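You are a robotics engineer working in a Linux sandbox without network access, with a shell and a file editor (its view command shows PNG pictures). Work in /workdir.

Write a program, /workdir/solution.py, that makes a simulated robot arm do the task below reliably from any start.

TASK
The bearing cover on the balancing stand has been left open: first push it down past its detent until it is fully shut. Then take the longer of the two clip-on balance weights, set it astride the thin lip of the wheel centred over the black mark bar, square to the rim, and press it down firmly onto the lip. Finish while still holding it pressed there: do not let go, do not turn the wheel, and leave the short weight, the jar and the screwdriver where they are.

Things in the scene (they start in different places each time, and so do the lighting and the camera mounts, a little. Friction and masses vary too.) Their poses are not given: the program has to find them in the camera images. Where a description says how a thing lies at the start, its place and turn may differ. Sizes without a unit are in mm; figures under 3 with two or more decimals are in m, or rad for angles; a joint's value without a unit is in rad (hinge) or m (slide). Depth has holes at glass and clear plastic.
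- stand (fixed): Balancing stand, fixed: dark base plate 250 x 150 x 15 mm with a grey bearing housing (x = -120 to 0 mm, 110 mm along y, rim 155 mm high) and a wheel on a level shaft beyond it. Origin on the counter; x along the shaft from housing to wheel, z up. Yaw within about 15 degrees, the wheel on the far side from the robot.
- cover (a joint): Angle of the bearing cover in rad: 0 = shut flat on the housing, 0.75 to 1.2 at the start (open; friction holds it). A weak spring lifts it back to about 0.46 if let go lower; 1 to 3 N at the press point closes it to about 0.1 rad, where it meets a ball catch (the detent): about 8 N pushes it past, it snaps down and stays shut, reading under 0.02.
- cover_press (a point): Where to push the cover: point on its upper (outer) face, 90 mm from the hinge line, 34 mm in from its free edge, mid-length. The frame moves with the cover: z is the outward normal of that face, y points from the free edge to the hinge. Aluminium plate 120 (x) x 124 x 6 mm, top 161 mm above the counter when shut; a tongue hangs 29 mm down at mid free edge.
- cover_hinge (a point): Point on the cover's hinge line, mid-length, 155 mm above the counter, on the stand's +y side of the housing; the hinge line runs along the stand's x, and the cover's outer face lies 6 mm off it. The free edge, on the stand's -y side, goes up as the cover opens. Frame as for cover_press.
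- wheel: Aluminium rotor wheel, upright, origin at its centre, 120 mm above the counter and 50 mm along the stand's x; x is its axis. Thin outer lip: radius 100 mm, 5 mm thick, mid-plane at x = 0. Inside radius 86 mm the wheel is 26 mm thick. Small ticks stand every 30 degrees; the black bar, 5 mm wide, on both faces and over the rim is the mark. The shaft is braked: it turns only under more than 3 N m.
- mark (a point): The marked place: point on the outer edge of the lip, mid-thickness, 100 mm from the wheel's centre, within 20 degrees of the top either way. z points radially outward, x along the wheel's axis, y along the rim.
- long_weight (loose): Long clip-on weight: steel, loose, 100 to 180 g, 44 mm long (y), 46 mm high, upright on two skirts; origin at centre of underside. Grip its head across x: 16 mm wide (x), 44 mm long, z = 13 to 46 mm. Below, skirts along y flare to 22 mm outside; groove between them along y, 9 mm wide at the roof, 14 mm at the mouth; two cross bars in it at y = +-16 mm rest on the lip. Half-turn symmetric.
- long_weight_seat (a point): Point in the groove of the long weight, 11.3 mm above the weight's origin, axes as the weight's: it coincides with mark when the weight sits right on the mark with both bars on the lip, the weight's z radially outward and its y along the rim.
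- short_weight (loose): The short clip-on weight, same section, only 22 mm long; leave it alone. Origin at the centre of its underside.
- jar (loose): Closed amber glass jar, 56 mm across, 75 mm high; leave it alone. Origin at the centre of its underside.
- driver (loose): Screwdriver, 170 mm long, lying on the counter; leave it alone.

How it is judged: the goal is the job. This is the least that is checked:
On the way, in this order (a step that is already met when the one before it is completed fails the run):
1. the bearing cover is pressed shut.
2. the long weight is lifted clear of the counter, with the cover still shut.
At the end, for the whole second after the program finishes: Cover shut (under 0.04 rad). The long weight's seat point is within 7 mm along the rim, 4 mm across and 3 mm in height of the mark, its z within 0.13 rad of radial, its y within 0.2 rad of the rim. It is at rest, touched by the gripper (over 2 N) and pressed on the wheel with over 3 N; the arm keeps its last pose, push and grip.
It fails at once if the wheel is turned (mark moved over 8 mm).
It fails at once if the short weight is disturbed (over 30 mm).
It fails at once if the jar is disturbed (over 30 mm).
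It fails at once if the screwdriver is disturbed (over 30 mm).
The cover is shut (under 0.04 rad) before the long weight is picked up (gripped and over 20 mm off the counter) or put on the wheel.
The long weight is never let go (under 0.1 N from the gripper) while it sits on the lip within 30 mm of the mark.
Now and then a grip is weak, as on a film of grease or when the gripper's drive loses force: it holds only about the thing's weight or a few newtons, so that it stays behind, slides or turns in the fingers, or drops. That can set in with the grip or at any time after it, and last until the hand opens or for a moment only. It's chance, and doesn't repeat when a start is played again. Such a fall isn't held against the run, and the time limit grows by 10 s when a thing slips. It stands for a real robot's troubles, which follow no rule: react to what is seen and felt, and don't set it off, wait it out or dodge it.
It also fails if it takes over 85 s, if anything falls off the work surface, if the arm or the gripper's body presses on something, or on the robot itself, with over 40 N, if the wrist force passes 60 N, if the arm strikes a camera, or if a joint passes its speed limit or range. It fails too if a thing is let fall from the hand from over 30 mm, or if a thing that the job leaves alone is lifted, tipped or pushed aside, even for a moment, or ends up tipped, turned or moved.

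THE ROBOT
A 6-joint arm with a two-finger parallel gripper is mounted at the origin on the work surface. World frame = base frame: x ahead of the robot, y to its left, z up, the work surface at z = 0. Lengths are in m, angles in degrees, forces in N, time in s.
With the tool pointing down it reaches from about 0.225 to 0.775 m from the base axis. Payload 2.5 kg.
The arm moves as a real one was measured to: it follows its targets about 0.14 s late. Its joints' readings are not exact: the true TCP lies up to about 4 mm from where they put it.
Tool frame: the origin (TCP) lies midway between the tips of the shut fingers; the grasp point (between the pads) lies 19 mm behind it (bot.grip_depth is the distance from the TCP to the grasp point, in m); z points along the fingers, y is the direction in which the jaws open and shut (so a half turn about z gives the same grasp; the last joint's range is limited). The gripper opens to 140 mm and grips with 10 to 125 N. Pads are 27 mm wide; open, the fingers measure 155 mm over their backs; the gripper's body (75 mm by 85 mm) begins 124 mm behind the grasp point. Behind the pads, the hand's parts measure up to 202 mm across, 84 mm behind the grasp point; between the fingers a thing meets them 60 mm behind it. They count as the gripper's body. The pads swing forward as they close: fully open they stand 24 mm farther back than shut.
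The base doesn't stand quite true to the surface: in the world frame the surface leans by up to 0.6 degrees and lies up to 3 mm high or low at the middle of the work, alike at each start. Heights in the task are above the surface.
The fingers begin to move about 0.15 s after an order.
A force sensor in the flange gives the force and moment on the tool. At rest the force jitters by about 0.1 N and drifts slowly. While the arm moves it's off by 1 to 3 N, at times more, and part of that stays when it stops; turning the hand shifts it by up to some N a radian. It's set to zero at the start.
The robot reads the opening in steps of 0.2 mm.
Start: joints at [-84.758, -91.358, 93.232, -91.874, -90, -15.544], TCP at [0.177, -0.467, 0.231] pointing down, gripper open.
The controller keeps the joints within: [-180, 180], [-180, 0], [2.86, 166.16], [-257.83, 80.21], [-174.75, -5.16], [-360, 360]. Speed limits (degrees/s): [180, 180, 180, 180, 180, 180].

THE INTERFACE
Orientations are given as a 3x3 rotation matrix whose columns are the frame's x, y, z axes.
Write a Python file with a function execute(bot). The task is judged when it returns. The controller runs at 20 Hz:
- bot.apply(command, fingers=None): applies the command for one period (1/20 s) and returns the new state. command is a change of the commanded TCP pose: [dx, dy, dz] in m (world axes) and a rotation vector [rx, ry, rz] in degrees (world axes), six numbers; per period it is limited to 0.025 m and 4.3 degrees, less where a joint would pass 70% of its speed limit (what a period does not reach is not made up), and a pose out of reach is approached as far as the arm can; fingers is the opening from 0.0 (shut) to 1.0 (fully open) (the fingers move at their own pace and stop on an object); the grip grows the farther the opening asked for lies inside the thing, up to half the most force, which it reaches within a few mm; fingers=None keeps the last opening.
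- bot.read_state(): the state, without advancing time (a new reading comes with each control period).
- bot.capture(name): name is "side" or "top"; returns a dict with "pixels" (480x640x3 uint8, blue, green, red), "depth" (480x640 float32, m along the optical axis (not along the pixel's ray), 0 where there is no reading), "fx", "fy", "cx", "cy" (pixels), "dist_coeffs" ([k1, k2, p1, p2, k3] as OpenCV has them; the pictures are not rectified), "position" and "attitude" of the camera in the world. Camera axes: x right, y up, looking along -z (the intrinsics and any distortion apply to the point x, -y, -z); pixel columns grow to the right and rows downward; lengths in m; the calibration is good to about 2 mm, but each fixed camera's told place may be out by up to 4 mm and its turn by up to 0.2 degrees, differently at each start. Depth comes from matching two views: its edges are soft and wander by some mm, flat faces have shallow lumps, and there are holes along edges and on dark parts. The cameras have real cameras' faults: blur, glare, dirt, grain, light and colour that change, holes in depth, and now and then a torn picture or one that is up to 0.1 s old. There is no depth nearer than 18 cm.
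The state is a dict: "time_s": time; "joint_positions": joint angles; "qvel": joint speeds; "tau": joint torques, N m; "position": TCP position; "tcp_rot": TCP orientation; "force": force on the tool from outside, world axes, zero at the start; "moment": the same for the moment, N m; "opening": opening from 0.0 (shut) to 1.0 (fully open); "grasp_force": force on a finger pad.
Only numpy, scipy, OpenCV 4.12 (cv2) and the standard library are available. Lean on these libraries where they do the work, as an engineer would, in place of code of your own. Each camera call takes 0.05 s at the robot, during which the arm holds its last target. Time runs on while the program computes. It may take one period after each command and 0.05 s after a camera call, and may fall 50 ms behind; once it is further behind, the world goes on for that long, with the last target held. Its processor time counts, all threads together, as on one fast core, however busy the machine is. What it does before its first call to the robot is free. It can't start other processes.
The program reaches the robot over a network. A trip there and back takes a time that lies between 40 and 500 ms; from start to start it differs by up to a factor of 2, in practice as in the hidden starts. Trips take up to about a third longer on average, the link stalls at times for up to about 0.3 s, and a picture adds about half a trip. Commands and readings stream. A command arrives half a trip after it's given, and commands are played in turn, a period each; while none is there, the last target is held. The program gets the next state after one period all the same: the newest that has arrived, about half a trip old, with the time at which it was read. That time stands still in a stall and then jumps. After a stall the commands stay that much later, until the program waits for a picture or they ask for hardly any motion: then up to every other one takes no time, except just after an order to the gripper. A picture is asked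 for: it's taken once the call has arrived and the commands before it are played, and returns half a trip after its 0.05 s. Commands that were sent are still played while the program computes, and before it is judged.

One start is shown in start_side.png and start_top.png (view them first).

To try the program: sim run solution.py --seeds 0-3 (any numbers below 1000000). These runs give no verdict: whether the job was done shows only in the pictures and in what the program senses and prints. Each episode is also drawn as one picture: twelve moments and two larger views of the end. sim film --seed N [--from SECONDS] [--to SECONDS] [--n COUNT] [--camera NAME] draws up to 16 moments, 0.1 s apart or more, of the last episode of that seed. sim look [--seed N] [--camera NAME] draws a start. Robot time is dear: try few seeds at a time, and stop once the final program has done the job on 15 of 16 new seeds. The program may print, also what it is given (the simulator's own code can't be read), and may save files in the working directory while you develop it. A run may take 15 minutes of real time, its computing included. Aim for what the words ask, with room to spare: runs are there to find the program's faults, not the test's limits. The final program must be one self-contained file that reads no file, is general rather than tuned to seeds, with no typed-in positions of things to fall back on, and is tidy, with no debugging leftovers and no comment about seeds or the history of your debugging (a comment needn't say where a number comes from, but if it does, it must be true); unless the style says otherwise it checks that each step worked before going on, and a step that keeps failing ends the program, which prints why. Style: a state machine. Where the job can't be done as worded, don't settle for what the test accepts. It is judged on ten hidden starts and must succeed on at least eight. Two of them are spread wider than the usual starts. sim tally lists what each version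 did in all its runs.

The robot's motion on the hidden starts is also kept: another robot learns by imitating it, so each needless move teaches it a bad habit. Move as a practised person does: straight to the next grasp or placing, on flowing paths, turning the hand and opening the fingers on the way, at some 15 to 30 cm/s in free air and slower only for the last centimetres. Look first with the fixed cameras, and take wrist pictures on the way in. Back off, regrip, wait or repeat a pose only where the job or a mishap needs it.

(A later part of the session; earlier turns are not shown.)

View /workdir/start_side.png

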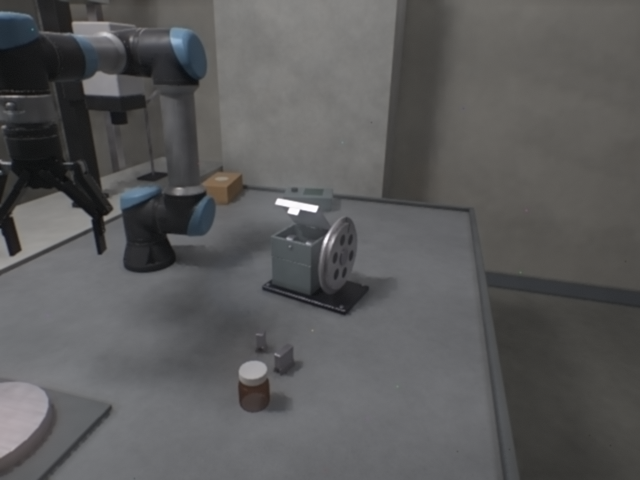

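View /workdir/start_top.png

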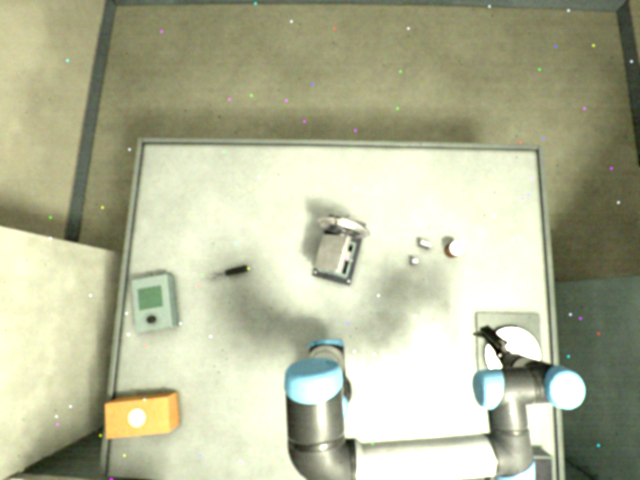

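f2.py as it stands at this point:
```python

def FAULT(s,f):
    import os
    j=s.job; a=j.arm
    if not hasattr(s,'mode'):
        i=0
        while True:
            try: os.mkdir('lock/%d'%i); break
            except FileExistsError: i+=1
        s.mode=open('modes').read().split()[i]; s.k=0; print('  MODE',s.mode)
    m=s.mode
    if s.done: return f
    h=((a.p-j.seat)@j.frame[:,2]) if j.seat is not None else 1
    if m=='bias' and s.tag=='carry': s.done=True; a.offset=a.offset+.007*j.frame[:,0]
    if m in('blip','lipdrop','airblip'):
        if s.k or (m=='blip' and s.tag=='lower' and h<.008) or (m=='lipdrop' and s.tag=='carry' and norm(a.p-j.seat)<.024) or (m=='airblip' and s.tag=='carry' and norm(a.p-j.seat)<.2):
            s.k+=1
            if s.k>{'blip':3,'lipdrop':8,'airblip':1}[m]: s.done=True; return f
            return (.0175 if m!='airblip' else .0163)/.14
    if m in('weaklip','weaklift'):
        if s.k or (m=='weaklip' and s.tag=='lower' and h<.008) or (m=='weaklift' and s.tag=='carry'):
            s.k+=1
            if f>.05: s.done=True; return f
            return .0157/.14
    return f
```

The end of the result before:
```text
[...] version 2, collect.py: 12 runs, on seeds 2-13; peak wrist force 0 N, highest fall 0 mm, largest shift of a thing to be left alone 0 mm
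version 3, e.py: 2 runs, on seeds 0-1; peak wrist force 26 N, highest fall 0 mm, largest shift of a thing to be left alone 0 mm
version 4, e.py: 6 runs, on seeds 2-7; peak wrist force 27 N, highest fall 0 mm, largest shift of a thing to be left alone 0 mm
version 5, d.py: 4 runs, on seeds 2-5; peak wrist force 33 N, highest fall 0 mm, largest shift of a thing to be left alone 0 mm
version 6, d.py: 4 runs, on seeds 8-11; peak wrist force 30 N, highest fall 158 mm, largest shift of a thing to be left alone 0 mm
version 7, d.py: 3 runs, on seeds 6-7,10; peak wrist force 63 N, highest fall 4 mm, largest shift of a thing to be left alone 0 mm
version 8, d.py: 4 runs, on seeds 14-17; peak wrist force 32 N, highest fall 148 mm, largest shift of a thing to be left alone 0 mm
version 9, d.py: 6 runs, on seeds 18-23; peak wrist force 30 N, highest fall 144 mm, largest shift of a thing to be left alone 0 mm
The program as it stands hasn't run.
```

```bash
cd /workdir; sed -n 995,1140p solution.py; python3 -m pyflakes solution.py; awk 'length>120{print FILENAME": "FNR": "length}' solution.py
```

```text
        return self.find_weight

    # ---- seating the weight

    def carry(self):
        arm = self.arm
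        self.frame, origin = self.scene.on_rim(self.scene.mark)
        radial = self.frame[:, 2]
        self.seat, self.centred = origin + TIPS * radial, False
        self.travel(self.frame @ GRIP, self.seat + (SEAT + 0.002) * radial, leave=-arm.R[:, 2], arrive=radial,
                    end_speed=0.007, stop=lambda: arm.slipped)
        arm.tare()
        return self.after_slip if arm.slipped else self.lower

    def after_slip(self):
        arm = self.arm
        print("The weight has slipped in the fingers.")
        arm.settle()
        if arm.empty:
            return self.find_weight
        # A weak grip cannot lift the weight off the lip again, and must not leave it there.
        across, along, height = self.position()
        if not arm.firm and abs(across) < 0.006 and abs(along) < 0.012 and height < 0.035:
            return self.press
        R, p = self.grasp
        if self.just_above(R, p) and self.scene.rim_distance(p) > 0.05:
            self.touch_down(p[2] + 0.003)
            arm.open(self.width + SPARE)
            arm.follow(Path([arm.p, p], arm.R, R))
            return self.grip
        return self.set_down

    def position(self):
        """The TCP from its seated place: across the lip, along the rim, and radially."""
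        return (self.arm.tcp - self.seat) @ self.frame

    def load(self):
        return self.arm.force @ self.frame[:, 2]

    def wrench(self):
        return joint_wrench(self.arm.state) @ self.arm.tilt @ self.frame

    def bearing_point(self, wrenches):
        """Where the lip bears on the weight, across and along, from the middle of the hand."""
        force, moment = np.mean(wrenches, 0) - np.median(self.free_wrench[-20:], 0)
        return (np.array([-moment[1], moment[0]]) - (TIPS - SEAT) * force[:2]) / max(force[2], 3.0)

    def bear_down(self, lead, along=0.0):
        """One period of pushing towards the hub, giving way to the lip's sideways push on a skirt."""
        sideways = self.arm.force @ self.frame[:, 0]
        give = 1.5e-5 * (sideways - np.clip(sideways, -2.5, 2.5)) * self.arm.fresh
        self.arm.push(-self.frame[:, 2], lead, self.frame @ [give, along, 0])

    def lower(self):
        """Feed the groove over the lip until a cross bar bears on it."""
        arm, blocked = self.arm, []
        self.free_wrench = [self.wrench()]
        for _ in range(round(12 / DT)):
            height = self.position()[2]
            if arm.slipped:
                return self.press
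            if height < -0.005:
                break
            if self.load() > 5 and height < 0.004:
                return self.centre
            if arm.fresh and self.load() > 5:
                blocked.append(self.wrench())
            elif arm.fresh and norm(arm.force) < 3:
                self.free_wrench.append(self.wrench())
                blocked.clear()
            if len(blocked) > 40:
                across = self.bearing_point(blocked[-15:])[0]
                if abs(across) < 0.004 or abs(height - SEAT) > 0.004:
                    break
                print("A skirt has landed on the lip; moving over.")
                arm.correct(-0.007 * np.sign(across) * self.frame[:, 0])
                over = self.seat + self.frame @ [0, 0, height + 0.003]
                arm.follow(Path([arm.p, arm.p + 0.005 * self.frame[:, 2], over], arm.R, arm.R))
                arm.wait(lambda: norm(arm.tcp - arm.p) < 0.0005)
                return self.lower
            self.bear_down(0.001 if self.load() > 5 else np.interp(height, [0.002, 0.005], [0.0015, 0.0028]))
        print("The weight does not meet the lip as it should.")
        return self.set_down

    def centre(self):
        """Slide along the rim until both cross bars bear.

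        The weight is held parallel to the mark's radius, so that happens only over the mark.
        """
        arm, wrenches, places, way = self.arm, [], [], 0.0
        for _ in range(round(10 / DT)):
            if arm.slipped:
                return self.press
            if arm.fresh and self.load() > 3:
                wrenches.append(self.wrench())
                places.append(self.position()[1])
            target = (arm.p - self.seat) @ self.frame[:, 1]
            if len(wrenches) >= 8:
                bearing = self.bearing_point(wrenches[-5 if way else -8:])[1]
                if (way * bearing < 0) if way else (abs(bearing) < 0.004):
                    self.seat = self.seat + (np.mean(places[-5:]) - 0.0006 * way) * self.frame[:, 1]
                    self.centred = True
                    return self.press
                way = way or np.sign(bearing)
            if abs(target) > 0.014:
                break
            ahead = abs(target - self.position()[1])
            self.bear_down(0.00065 + 0.16 * ahead, way * 0.00015 * (ahead < 0.003 and self.load() > 3))
        print("The weight does not come to rest on both cross bars.")
        return self.set_down

    def press(self):
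        """Press until the load is firm and steady. Under a weak grip the finger tips bear on the skirts."""
        arm, loads, heights, lead = self.arm, [], [], 0.001
        for _ in range(round(20 / DT)):
            if arm.empty:
                return self.find_weight
            if arm.firm and not self.centred:
                print("The weight has shifted in the fingers.")
                return self.set_down
            height = self.position()[2]
            if arm.fresh:
                loads.append(self.load())
                heights.append(height)
            bottomed = (arm.p - self.seat) @ self.frame[:, 2] < 0.004 - TIPS
            if len(loads) >= 16 and np.ptp(heights[-10:]) < 0.00015:
                if min(loads[-10:]) > (3.5 if bottomed else 9):
                    print(f"The weight is pressed on the mark with {loads[-1]:.0f} N.")
                    return None
                lead = min(lead + 0.00002, 0.002)
            target = (arm.p - self.seat) @ self.frame[:, 1]
            if bottomed:
                arm.step()
            else:
                self.bear_down(lead if arm.firm else 0.002, np.clip(-target, -0.0003, 0.0003))
        raise Failure("the grip is too weak to press the weight down")


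def execute(bot):
    try:
        Job(bot).run()
    except Failure as failure:
        print(f"Stopped: {failure}.")
solution.py: 485: 121
solution.py: 515: 122
solution.py: 926: 125
```

```bash
cd /workdir; python3 - <<'E'
s=open('f2.py').read()
s=s.replace("if m=='bias' and s.tag=='carry': s.done=True; a.offset=a.offset+.007*j.frame[:,0]",
"if m[:4]=='bias' and s.tag=='grip':\n        s.done=True; e=float(m[4:])*1e-3*j.scene.R[:,0]; j.scene.t=j.scene.t+e")
open('f2.py','w').write(s)
E
rm -rf lock; mkdir lock; echo "bias7.5 bias-5" > modes; cat solution.py f2.py dev.py > d.py; sim run d.py --seeds 24-25
```

```text
seed 24: ran (33.22 s, 0.51 s of it while the program computed)
  peaks (forces smoothed over 0.04 s; joint_speed as a share of its limit): {'wrist_N': 23.7, 'joint_speed': 0.24}
  printed:
      [  2.3] survey stand [0.643 0.083 0.004 1.01 ] mark -3.2 (0.35) w [ 0.512 -0.286  0.   ]
      MODE bias7.5
    The cover is shut.
      [  8.0] shut_cover corr [-4.9  0.5 -7.7]
      [ 10.5] pick 
      [ 11.1] grip gap 13.7 
      [ 11.4] carry 
    The weight has slipped in the fingers.
      [ 15.7] after_slip 
      [ 16.3] grip gap 13.7 
      [ 19.4] carry 
    A skirt has landed on the lip; moving over.
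      [ 23.2] lower pos [ 0.3  0.  14.8] F [ 0.5  0.4 -0.1]
      [ 26.3] lower pos [0.1 0.  1. ] F [-0.5  0.5  5.2]
      [ 28.0] centre pos [0.3 2.5 0.6] F [-0.5 -1.6  7.9]
    The weight is pressed on the mark with 11 N.
      [ 29.8] press pos [0.4 1.9 0.5] F [-0.3  2.3 10.5] cop [-8.1 -3.6]
      after 1 s: load 11.9
      logs/r_64299.pkl
seed 25: ran (34.69 s, 0.55 s of it while the program computed)
  peaks (forces smoothed over 0.04 s; joint_speed as a share of its limit): {'wrist_N': 26.67, 'joint_speed': 0.3}
  printed:
      [  2.3] survey stand [ 0.595 -0.114 -0.069  0.746] mark 12.5 (0.23) w [ 0.513 -0.292  0.   ]
      MODE bias-5
    The cover is shut.
      [  8.7] shut_cover corr [-2.4  1.  -1.6]
      [ 10.8] pick 
      [ 11.4] grip gap 13.7 
      [ 11.7] carry 
    The weight has slipped in the fingers.
      [ 15.3] after_slip 
      [ 15.9] grip gap 13.7 
      [ 16.2] carry 
    The weight has slipped in the fingers.
      [ 20.2] after_slip 
      [ 20.9] grip gap 13.7 
      [ 23.6] carry 
      [ 27.6] lower pos [ 2.8 -0.   0.5] F [2.2 0.8 5.7]
      [ 29.5] centre pos [ 2.9 -3.1  0.1] F [1.  2.6 7.1]
    The weight is pressed on the mark with 10 N.
      [ 31.3] press pos [ 3.  -2.7  0. ] F [-0.1 -1.3 10.3] cop [-29.2   3. ]
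      after 1 s: load 11.7
      logs/r_59545.pkl
seed 24 drawn, picture: /workdir/pics/film_45_24.png
seed 25 drawn, picture: /workdir/pics/film_45_25.png
2 run
```

```bash
cd /workdir; cat l3.py; python3 - <<'E'
import pickle,numpy as np
for f in ('logs/r_64299.pkl','logs/r_59545.pkl'):
    o=pickle.load(open(f,'rb')); L=o['log']; print(f)
    idx=[i for i,l in enumerate(L) if l[0] in('grip','after_slip') or (l[0]=='carry' and any(k[0]=='grip' for k in L[max(0,i-12):i]))]
    for i in idx[::2]:
        l=L[i]; s=l[2]; print(l[0],'%.2f'%s['time_s'],'gap %.1f gf %.1f z %.1f cmd %.1f'%(s['opening']*140,s['grasp_force'],s['position'][2]*1e3,(l[3]-l[4])[2]*1e3),np.round(s['force'],1))
E
```

View /workdir/pics/film_45_25.png

```text
import pickle,sys
from solution import *
np.set_printoptions(precision=2,suppress=True,linewidth=200,floatmode='fixed',sign=' ')
o=pickle.load(open(sys.argv[1],'rb')); tags=sys.argv[2].split(','); k=int(sys.argv[3]); F=o['frame']; T=o['tilt']
lo=[l for l in o['log'] if l[0]=='lower'] or [l for l in o['log'] if l[0]=='carry'][-5:]
w0=np.median([joint_wrench(l[2])@T@F for l in lo],0); f0=np.median([l[2]['force'] for l in lo],0)
for i,(tag,c,s,p,off) in enumerate(o['log']):
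    if tag in tags and i%k==0: print(tag,'%.2f'%s['time_s'],(p-o['seat'])@F*1e3,(s['position']@T+off-o['seat'])@F*1e3,(s['force']-f0)@T@F,(joint_wrench(s)@T@F-w0).ravel(),'%.1f %.1f'%(s['opening']*140,s['grasp_force']))
logs/r_64299.pkl
grip 10.51 gap 43.9 gf 0.0 z 30.8 cmd 18.0 [-0.2  0.2 -0.1]
grip 10.61 gap 43.9 gf 0.0 z 25.7 cmd 18.0 [-0.4  1.   0.4]
grip 10.71 gap 43.9 gf 0.0 z 21.8 cmd 18.0 [-0.3  0.4  0.1]
grip 10.81 gap 43.9 gf 0.0 z 19.1 cmd 18.0 [0.4 0.6 0.5]
grip 10.91 gap 43.0 gf 0.0 z 17.9 cmd 18.0 [0.3 1.  0.4]
grip 11.01 gap 19.6 gf 0.0 z 17.6 cmd 18.0 [0.  1.  0.4]
grip 11.11 gap 13.7 gf 63.5 z 17.8 cmd 18.0 [-0.1  1.2  3.3]
carry 11.21 gap 13.7 gf 63.6 z 17.8 cmd 18.7 [0.1 1.1 3.1]
carry 11.31 gap 15.3 gf 18.0 z 17.6 cmd 24.8 [-0.1  0.4  0.7]
after_slip 11.41 gap 15.5 gf 11.7 z 17.6 cmd 31.8 [0.1 0.8 1. ]
after_slip 11.51 gap 15.5 gf 11.4 z 17.8 cmd 31.8 [ 0.2  0.7 -1.1]
after_slip 11.61 gap 15.5 gf 10.6 z 20.6 cmd 31.8 [-0.9  0.7 -2.1]
after_slip 11.70 gap 15.5 gf 9.2 z 26.5 cmd 31.8 [ 0.1  0.8 -0.4]
after_slip 11.81 gap 15.5 gf 8.4 z 30.3 cmd 31.8 [ 0.5 -0.2 -1. ]
after_slip 11.91 gap 15.3 gf 11.2 z 31.0 cmd 31.8 [ 0.8  0.5 -1.4]
after_slip 12.01 gap 15.3 gf 11.2 z 31.2 cmd 30.6 [ 0.5  0.6 -1. ]
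after_slip 12.11 gap 15.3 gf 11.2 z 31.2 cmd 29.5 [ 0.7  0.3 -1.1]
after_slip 12.21 gap 15.3 gf 11.2 z 31.2 cmd 29.1 [ 0.6  0.4 -1.2]
after_slip 12.31 gap 15.3 gf 11.5 z 30.8 cmd 29.0 [-0.   0.6  1.4]
after_slip 12.41 gap 15.3 gf 11.7 z 29.8 cmd 28.7 [-0.3  0.9  0.8]
after_slip 12.51 gap 15.3 gf 11.9 z 29.1 cmd 28.1 [-0.4  0.5  0.9]
after_slip 12.61 gap 15.3 gf 12.1 z 28.7 cmd 27.3 [-0.2  0.3  1.1]
after_slip 12.70 gap 15.3 gf 12.1 z 28.5 cmd 26.8 [0.1 0.6 1.2]
after_slip 12.81 gap 15.3 gf 12.2 z 28.1 cmd 26.4 [-0.3  0.3  1. ]
after_slip 12.91 gap 15.3 gf 12.4 z 27.4 cmd 26.1 [-0.6  0.4  0.9]
after_slip 13.01 gap 15.3 gf 12.6 z 26.8 cmd 25.5 [-0.8  0.2  1.5]
after_slip 13.11 gap 15.3 gf 12.8 z 26.3 cmd 24.9 [-0.8  0.3  1.4]
after_slip 13.21 gap 15.3 gf 12.9 z 26.0 cmd 24.4 [-0.4  0.5  1.6]
after_slip 13.31 gap 15.5 gf 11.6 z 25.5 cmd 23.9 [-0.6  0.5  1.4]
after_slip 13.41 gap 15.5 gf 11.6 z 25.0 cmd 23.5 [-0.5  0.6  1.4]
after_slip 13.51 gap 15.5 gf 11.6 z 24.4 cmd 23.0 [-0.3  0.6  1.4]
after_slip 13.61 gap 15.5 gf 11.6 z 23.9 cmd 22.5 [-0.6  0.6  1.1]
after_slip 13.71 gap 15.5 gf 11.6 z 23.4 cmd 21.9 [-0.3  0.2  0.9]
after_slip 13.81 gap 15.5 gf 11.6 z 23.0 cmd 21.5 [-0.5 -0.2  1.6]
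after_slip 13.91 gap 15.5 gf 11.6 z 22.5 cmd 21.0 [-0.7 -0.1  1.9]
after_slip 14.01 gap 15.5 gf 11.6 z 21.9 cmd 20.5 [-0.5  0.5  1.7]
after_slip 14.11 gap 15.5 gf 11.6 z 21.4 cmd 20.0 [-0.4  0.2  1.7]
after_slip 14.21 gap 15.5 gf 11.6 z 21.0 cmd 19.5 [-0.   0.6  1.3]
after_slip 14.30 gap 15.5 gf 11.6 z 20.5 cmd 19.0 [0.1 1.2 1.2]
after_slip 14.41 gap 15.5 gf 11.6 z 20.0 cmd 18.5 [0.1 1.  1.4]
after_slip 14.51 gap 15.5 gf 11.6 z 19.5 cmd 18.0 [-0.1  1.3  1.4]
after_slip 14.61 gap 15.5 gf 11.6 z 19.0 cmd 17.5 [-0.1  0.8  1.4]
after_slip 14.71 gap 15.5 gf 11.6 z 18.5 cmd 17.0 [0.3 0.9 1.7]
after_slip 14.81 gap 15.5 gf 11.6 z 18.0 cmd 16.5 [0.1 1.  1.3]
after_slip 14.91 gap 15.5 gf 11.6 z 17.5 cmd 16.1 [0.5 0.8 1.6]
after_slip 15.01 gap 15.5 gf 11.6 z 17.0 cmd 15.6 [0.1 1.3 1.7]
after_slip 15.11 gap 15.5 gf 11.6 z 16.5 cmd 17.8 [0.2 1.  1.3]
after_slip 15.21 gap 15.5 gf 11.6 z 16.1 cmd 17.8 [0.3 0.8 1.7]
after_slip 15.31 gap 15.5 gf 11.6 z 15.6 cmd 17.8 [0.1 0.9 1.4]
after_slip 15.41 gap 15.5 gf 11.1 z 16.4 cmd 17.8 [ 0.2  0.8 -0.8]
after_slip 15.51 gap 25.4 gf 0.0 z 17.1 cmd 17.8 [0.2 1.  0.1]
after_slip 15.61 gap 43.8 gf 0.0 z 17.3 cmd 17.8 [0.3 0.9 0.1]
grip 15.71 gap 43.9 gf 0.0 z 17.3 cmd 18.0 [-0.2  0.9  0.1]
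grip 15.81 gap 43.9 gf 0.0 z 17.3 cmd 18.0 [ 0.1  0.8 -0.1]
grip 15.91 gap 43.9 gf 0.0 z 17.3 cmd 18.0 [-0.2  0.7 -0.2]
grip 16.01 gap 43.9 gf 0.0 z 17.3 cmd 18.0 [-0.1  0.7  0.2]
grip 16.11 gap 43.9 gf 0.0 z 17.5 cmd 18.0 [-0.2  0.7  0.2]
grip 16.21 gap 21.7 gf 0.0 z 17.5 cmd 18.0 [-0.   0.4 -0.1]
grip 16.31 gap 13.7 gf 63.5 z 17.7 cmd 18.0 [-0.   0.8  2.2]
carry 16.40 gap 13.7 gf 63.5 z 17.7 cmd 18.7 [0.3 0.7 2.2]
carry 16.51 gap 13.7 gf 63.5 z 17.7 cmd 24.8 [0.5 0.8 2. ]
carry 16.61 gap 13.7 gf 63.5 z 17.7 cmd 36.7 [0.3 0.3 2. ]
carry 16.71 gap 13.7 gf 63.2 z 17.8 cmd 53.9 [ 0.3  0.5 -1.1]
carry 16.81 gap 13.7 gf 63.2 z 20.1 cmd 70.1 [-0.   0.9 -2.7]
carry 16.91 gap 13.7 gf 63.2 z 27.6 cmd 88.9 [-0.1  0.1 -2.6]
logs/r_59545.pkl
grip 10.82 gap 43.9 gf 0.0 z 29.5 cmd 18.4 [-0.7  1.   1.7]
grip 10.93 gap 43.9 gf 0.0 z 24.3 cmd 18.4 [-0.3  0.5  0.7]
grip 11.03 gap 43.9 gf 0.0 z 20.9 cmd 18.4 [-0.9  0.6  0.9]
grip 11.13 gap 43.9 gf 0.0 z 18.3 cmd 18.4 [-0.4  1.3  0.4]
grip 11.22 gap 43.0 gf 0.0 z 17.4 cmd 18.4 [-0.2  0.9  1.2]
grip 11.32 gap 19.6 gf 0.5 z 17.2 cmd 18.4 [ 0.9 -3.9  1.5]
grip 11.43 gap 13.7 gf 63.5 z 17.5 cmd 18.4 [-0.6  0.7  4.3]
carry 11.53 gap 13.7 gf 63.5 z 17.5 cmd 19.1 [-0.7  0.5  4.7]
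carry 11.63 gap 15.5 gf 14.4 z 17.3 cmd 25.1 [-0.4  0.7  1.9]
after_slip 11.73 gap 15.9 gf 3.9 z 17.2 cmd 32.2 [0.5 0.4 1.6]
after_slip 11.83 gap 15.9 gf 3.8 z 17.5 cmd 32.2 [-0.4  0.6  0.2]
after_slip 11.93 gap 13.3 gf 68.3 z 20.7 cmd 32.2 [-0.   1.2 -1.9]
after_slip 12.03 gap 13.3 gf 68.3 z 27.0 cmd 32.2 [-0.8  0.7 -0.8]
after_slip 12.13 gap 13.3 gf 68.3 z 30.0 cmd 32.2 [-0.8  0.6 -1.4]
after_slip 12.22 gap 13.3 gf 68.3 z 30.6 cmd 31.6 [-0.5  1.  -1.7]
after_slip 12.32 gap 13.3 gf 68.3 z 30.8 cmd 30.4 [-0.2  1.1 -2.2]
after_slip 12.43 gap 13.3 gf 68.3 z 30.8 cmd 29.6 [-0.1  0.9 -1.9]
after_slip 12.53 gap 13.3 gf 68.3 z 30.6 cmd 29.4 [-0.4  1.2 -1.3]
after_slip 12.62 gap 13.3 gf 68.3 z 29.8 cmd 29.2 [ 0.   0.6 -1.5]
after_slip 12.72 gap 13.3 gf 68.3 z 28.8 cmd 28.7 [-0.   0.9 -1.3]
after_slip 12.83 gap 13.3 gf 68.3 z 28.2 cmd 27.9 [ 0.   0.8 -0.9]
after_slip 12.93 gap 13.3 gf 68.3 z 28.0 cmd 27.2 [ 0.1  0.7 -0.8]
after_slip 13.03 gap 13.3 gf 68.3 z 27.6 cmd 26.7 [-0.2  0.7 -1.2]
after_slip 13.12 gap 13.3 gf 68.3 z 27.0 cmd 26.3 [-0.1  0.5 -1.3]
after_slip 13.23 gap 13.3 gf 68.3 z 26.3 cmd 25.8 [-0.1  0.8 -0.9]
after_slip 13.32 gap 13.3 gf 68.3 z 25.7 cmd 25.2 [-0.   0.7 -0.8]
after_slip 13.43 gap 13.3 gf 68.3 z 25.2 cmd 24.6 [-0.1  0.5 -0.8]
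after_slip 13.53 gap 13.3 gf 68.3 z 24.8 cmd 24.0 [ 0.   1.  -0.9]
after_slip 13.62 gap 13.3 gf 68.3 z 24.3 cmd 23.6 [-0.2  0.6 -0.8]
after_slip 13.73 gap 13.3 gf 68.3 z 23.6 cmd 23.1 [-0.7  0.8 -0.7]
after_slip 13.83 gap 13.3 gf 68.3 z 23.0 cmd 22.5 [-0.8  0.9 -0.6]
after_slip 13.93 gap 13.3 gf 68.3 z 22.5 cmd 21.9 [-1.   0.9 -0.6]
after_slip 14.03 gap 13.3 gf 68.3 z 22.0 cmd 21.3 [-1.1  1.  -1.1]
after_slip 14.12 gap 13.3 gf 68.3 z 21.5 cmd 20.8 [-0.8  1.3 -0.6]
after_slip 14.22 gap 13.3 gf 68.3 z 21.0 cmd 20.3 [-0.7  1.2 -1.2]
after_slip 14.32 gap 13.3 gf 68.3 z 20.4 cmd 19.8 [-0.7  1.1 -0.7]
after_slip 14.43 gap 13.3 gf 68.9 z 20.0 cmd 19.2 [-1.8  1.7  4.9]
after_slip 14.53 gap 13.3 gf 69.5 z 19.9 cmd 18.8 [-2.5  2.2 10.3]
after_slip 14.63 gap 13.3 gf 70.2 z 19.8 cmd 21.2 [-3.5  2.9 15.6]
after_slip 14.73 gap 13.3 gf 70.8 z 19.7 cmd 21.2 [-4.2  4.  21.7]
after_slip 14.83 gap 13.3 gf 70.8 z 19.7 cmd 21.2 [-3.3  3.3 20.8]
after_slip 14.93 gap 13.3 gf 68.9 z 20.0 cmd 21.2 [-0.2  0.6  3.9]
after_slip 15.03 gap 27.3 gf 0.0 z 19.9 cmd 21.2 [-0.4  1.2  0.5]
after_slip 15.12 gap 43.8 gf 0.0 z 20.0 cmd 21.2 [-0.2  1.   0.1]
after_slip 15.22 gap 43.9 gf 0.0 z 20.0 cmd 20.5 [-0.7  1.1  0.2]
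grip 15.33 gap 43.9 gf 0.0 z 20.0 cmd 18.4 [-0.5  1.   0.2]
grip 15.43 gap 43.9 gf 0.0 z 20.0 cmd 18.4 [-0.3  0.9  0.4]
grip 15.53 gap 43.9 gf 0.0 z 19.7 cmd 18.4 [0.  0.6 0.7]
grip 15.62 gap 43.9 gf 0.0 z 18.4 cmd 18.4 [-0.3  0.9  0.4]
grip 15.72 gap 43.0 gf 0.0 z 17.4 cmd 18.4 [-0.3  0.6  0.8]
grip 15.83 gap 17.6 gf 0.0 z 17.2 cmd 18.4 [-0.2  0.9  0.6]
grip 15.93 gap 13.7 gf 63.5 z 17.4 cmd 18.4 [-0.6  1.3  3.6]
carry 16.02 gap 13.7 gf 63.5 z 17.4 cmd 19.1 [-0.4  1.   3.6]
carry 16.13 gap 14.4 gf 43.8 z 17.4 cmd 25.1 [-0.3  0.6  1.1]
after_slip 16.23 gap 14.8 gf 32.8 z 17.3 cmd 32.2 [0.2 0.5 1.7]
after_slip 16.33 gap 14.8 gf 32.3 z 17.6 cmd 32.2 [ 0.1  0.7 -1. ]
after_slip 16.43 gap 14.8 gf 32.3 z 20.2 cmd 32.2 [-0.2  0.9 -2.3]
after_slip 16.52 gap 14.8 gf 32.3 z 26.5 cmd 32.2 [-0.4  0.5 -0.5]
after_slip 16.62 gap 14.8 gf 32.3 z 29.9 cmd 32.2 [-0.5  0.7 -0.8]
after_slip 16.73 gap 14.8 gf 32.3 z 30.6 cmd 32.2 [-0.6  0.3 -1. ]
after_slip 16.83 gap 14.8 gf 32.3 z 30.8 cmd 31.0 [-0.5  0.6 -1.2]
after_slip 16.93 gap 14.8 gf 32.3 z 30.8 cmd 29.9 [-0.6  0.4 -1.4]
after_slip 17.02 gap 14.8 gf 32.3 z 30.8 cmd 29.5 [-0.8  0.6 -1.1]
after_slip 17.13 gap 14.8 gf 32.3 z 30.2 cmd 29.3 [-0.6  0.6 -1.3]
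after_slip 17.23 gap 14.8 gf 32.3 z 29.3 cmd 29.0 [-0.5  0.8 -0.9]
after_slip 17.33 gap 14.8 gf 32.3 z 28.5 cmd 28.3 [-0.6  1.  -1. ]
after_slip 17.43 gap 14.8 gf 32.3 z 28.1 cmd 27.5 [-0.2  1.  -0.4]
after_slip 17.53 gap 14.8 gf 32.3 z 27.8 cmd 26.9 [ 0.1  0.8 -0.5]
after_slip 17.63 gap 14.8 gf 32.3 z 27.3 cmd 26.5 [-0.6  0.6 -0.6]
after_slip 17.73 gap 14.8 gf 32.3 z 26.7 cmd 26.1 [-0.2  1.  -0.6]
after_slip 17.82 gap 14.8 gf 32.3 z 26.0 cmd 25.5 [ 0.2  0.9 -0.6]
after_slip 17.93 gap 14.8 gf 32.3 z 25.4 cmd 24.9 [-0.4  0.9 -0.5]
after_slip 18.03 gap 14.8 gf 32.3 z 25.0 cmd 24.3 [-0.1  0.5 -0.2]
after_slip 18.13 gap 14.8 gf 32.3 z 24.5 cmd 23.8 [ 0.   0.8 -0.1]
after_slip 18.23 gap 14.8 gf 32.3 z 23.9 cmd 23.3 [-0.1  0.7 -0.2]
after_slip 18.32 gap 14.8 gf 32.3 z 23.4 cmd 22.8 [ 0.2  0.6 -0.1]
after_slip 18.43 gap 14.8 gf 32.3 z 22.8 cmd 22.2 [-0.9  0.7 -0.5]
after_slip 18.53 gap 14.8 gf 32.3 z 22.3 cmd 21.6 [-0.4  0.2 -0.6]
after_slip 18.63 gap 14.8 gf 32.3 z 21.8 cmd 21.1 [-0.3  0.4 -0.6]
after_slip 18.73 gap 14.8 gf 32.3 z 21.2 cmd 20.6 [-0.2  0.7 -0.4]
after_slip 18.83 gap 14.8 gf 32.3 z 20.7 cmd 20.0 [-0.1  0.5 -0.7]
after_slip 18.93 gap 14.8 gf 32.3 z 20.1 cmd 19.5 [-0.2  0.5 -0.5]
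after_slip 19.02 gap 14.8 gf 32.3 z 19.6 cmd 18.9 [-0.1  0.4 -0.7]
after_slip 19.12 gap 14.8 gf 32.3 z 19.1 cmd 18.4 [-0.6  0.5 -0.6]
after_slip 19.23 gap 14.8 gf 32.3 z 18.5 cmd 17.9 [-0.2  0.6 -0.1]
after_slip 19.33 gap 14.8 gf 32.3 z 17.9 cmd 17.3 [-0.2  0.2  0.1]
after_slip 19.43 gap 14.8 gf 32.5 z 17.4 cmd 16.8 [-1.2  0.7  1.3]
after_slip 19.52 gap 14.8 gf 32.9 z 17.2 cmd 16.2 [-1.4  1.4  5. ]
after_slip 19.62 gap 14.8 gf 33.3 z 16.8 cmd 18.4 [-1.1  1.4  5.1]
after_slip 19.73 gap 14.8 gf 33.8 z 16.2 cmd 18.4 [-1.1  1.9  4.8]
after_slip 19.82 gap 14.8 gf 34.3 z 15.7 cmd 18.4 [-1.   2.3  4.9]
after_slip 19.93 gap 14.8 gf 33.0 z 15.9 cmd 18.4 [-0.5  1.3 -1.1]
after_slip 20.02 gap 15.7 gf 11.8 z 16.7 cmd 18.4 [-0.6  0.9 -0.9]
after_slip 20.12 gap 39.3 gf 0.0 z 17.1 cmd 18.4 [-0.   0.8  0.2]
after_slip 20.23 gap 43.9 gf 0.0 z 17.2 cmd 18.4 [0.1 0.8 0. ]
grip 20.32 gap 43.9 gf 0.0 z 17.2 cmd 18.4 [-0.1  0.8  0.3]
grip 20.43 gap 43.9 gf 0.0 z 17.2 cmd 18.4 [-0.2  0.7 -0.1]
grip 20.52 gap 43.9 gf 0.0 z 17.2 cmd 18.4 [-0.1  0.4  0.4]
grip 20.62 gap 43.9 gf 0.0 z 17.2 cmd 18.4 [-0.1  0.4  0. ]
grip 20.73 gap 29.9 gf 0.0 z 17.2 cmd 18.4 [ 0.2  0.7 -0.2]
grip 20.82 gap 13.7 gf 63.5 z 17.4 cmd 18.4 [0.7 0.1 2.2]
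carry 20.93 gap 13.7 gf 63.6 z 17.4 cmd 18.4 [0.4 0.3 2.7]
carry 21.03 gap 13.7 gf 63.6 z 17.4 cmd 21.4 [0.3 0.1 2.6]
carry 21.13 gap 13.7 gf 63.6 z 17.4 cmd 30.4 [0.7 0.2 2.7]
carry 21.23 gap 13.7 gf 63.5 z 17.4 cmd 45.4 [ 0.6 -0.   1.8]
carry 21.32 gap 13.7 gf 63.2 z 18.3 cmd 66.2 [-0.2  0.6 -2.4]
carry 21.43 gap 13.7 gf 63.2 z 23.4 cmd 91.5 [ 0.2  0.6 -2.9]
```

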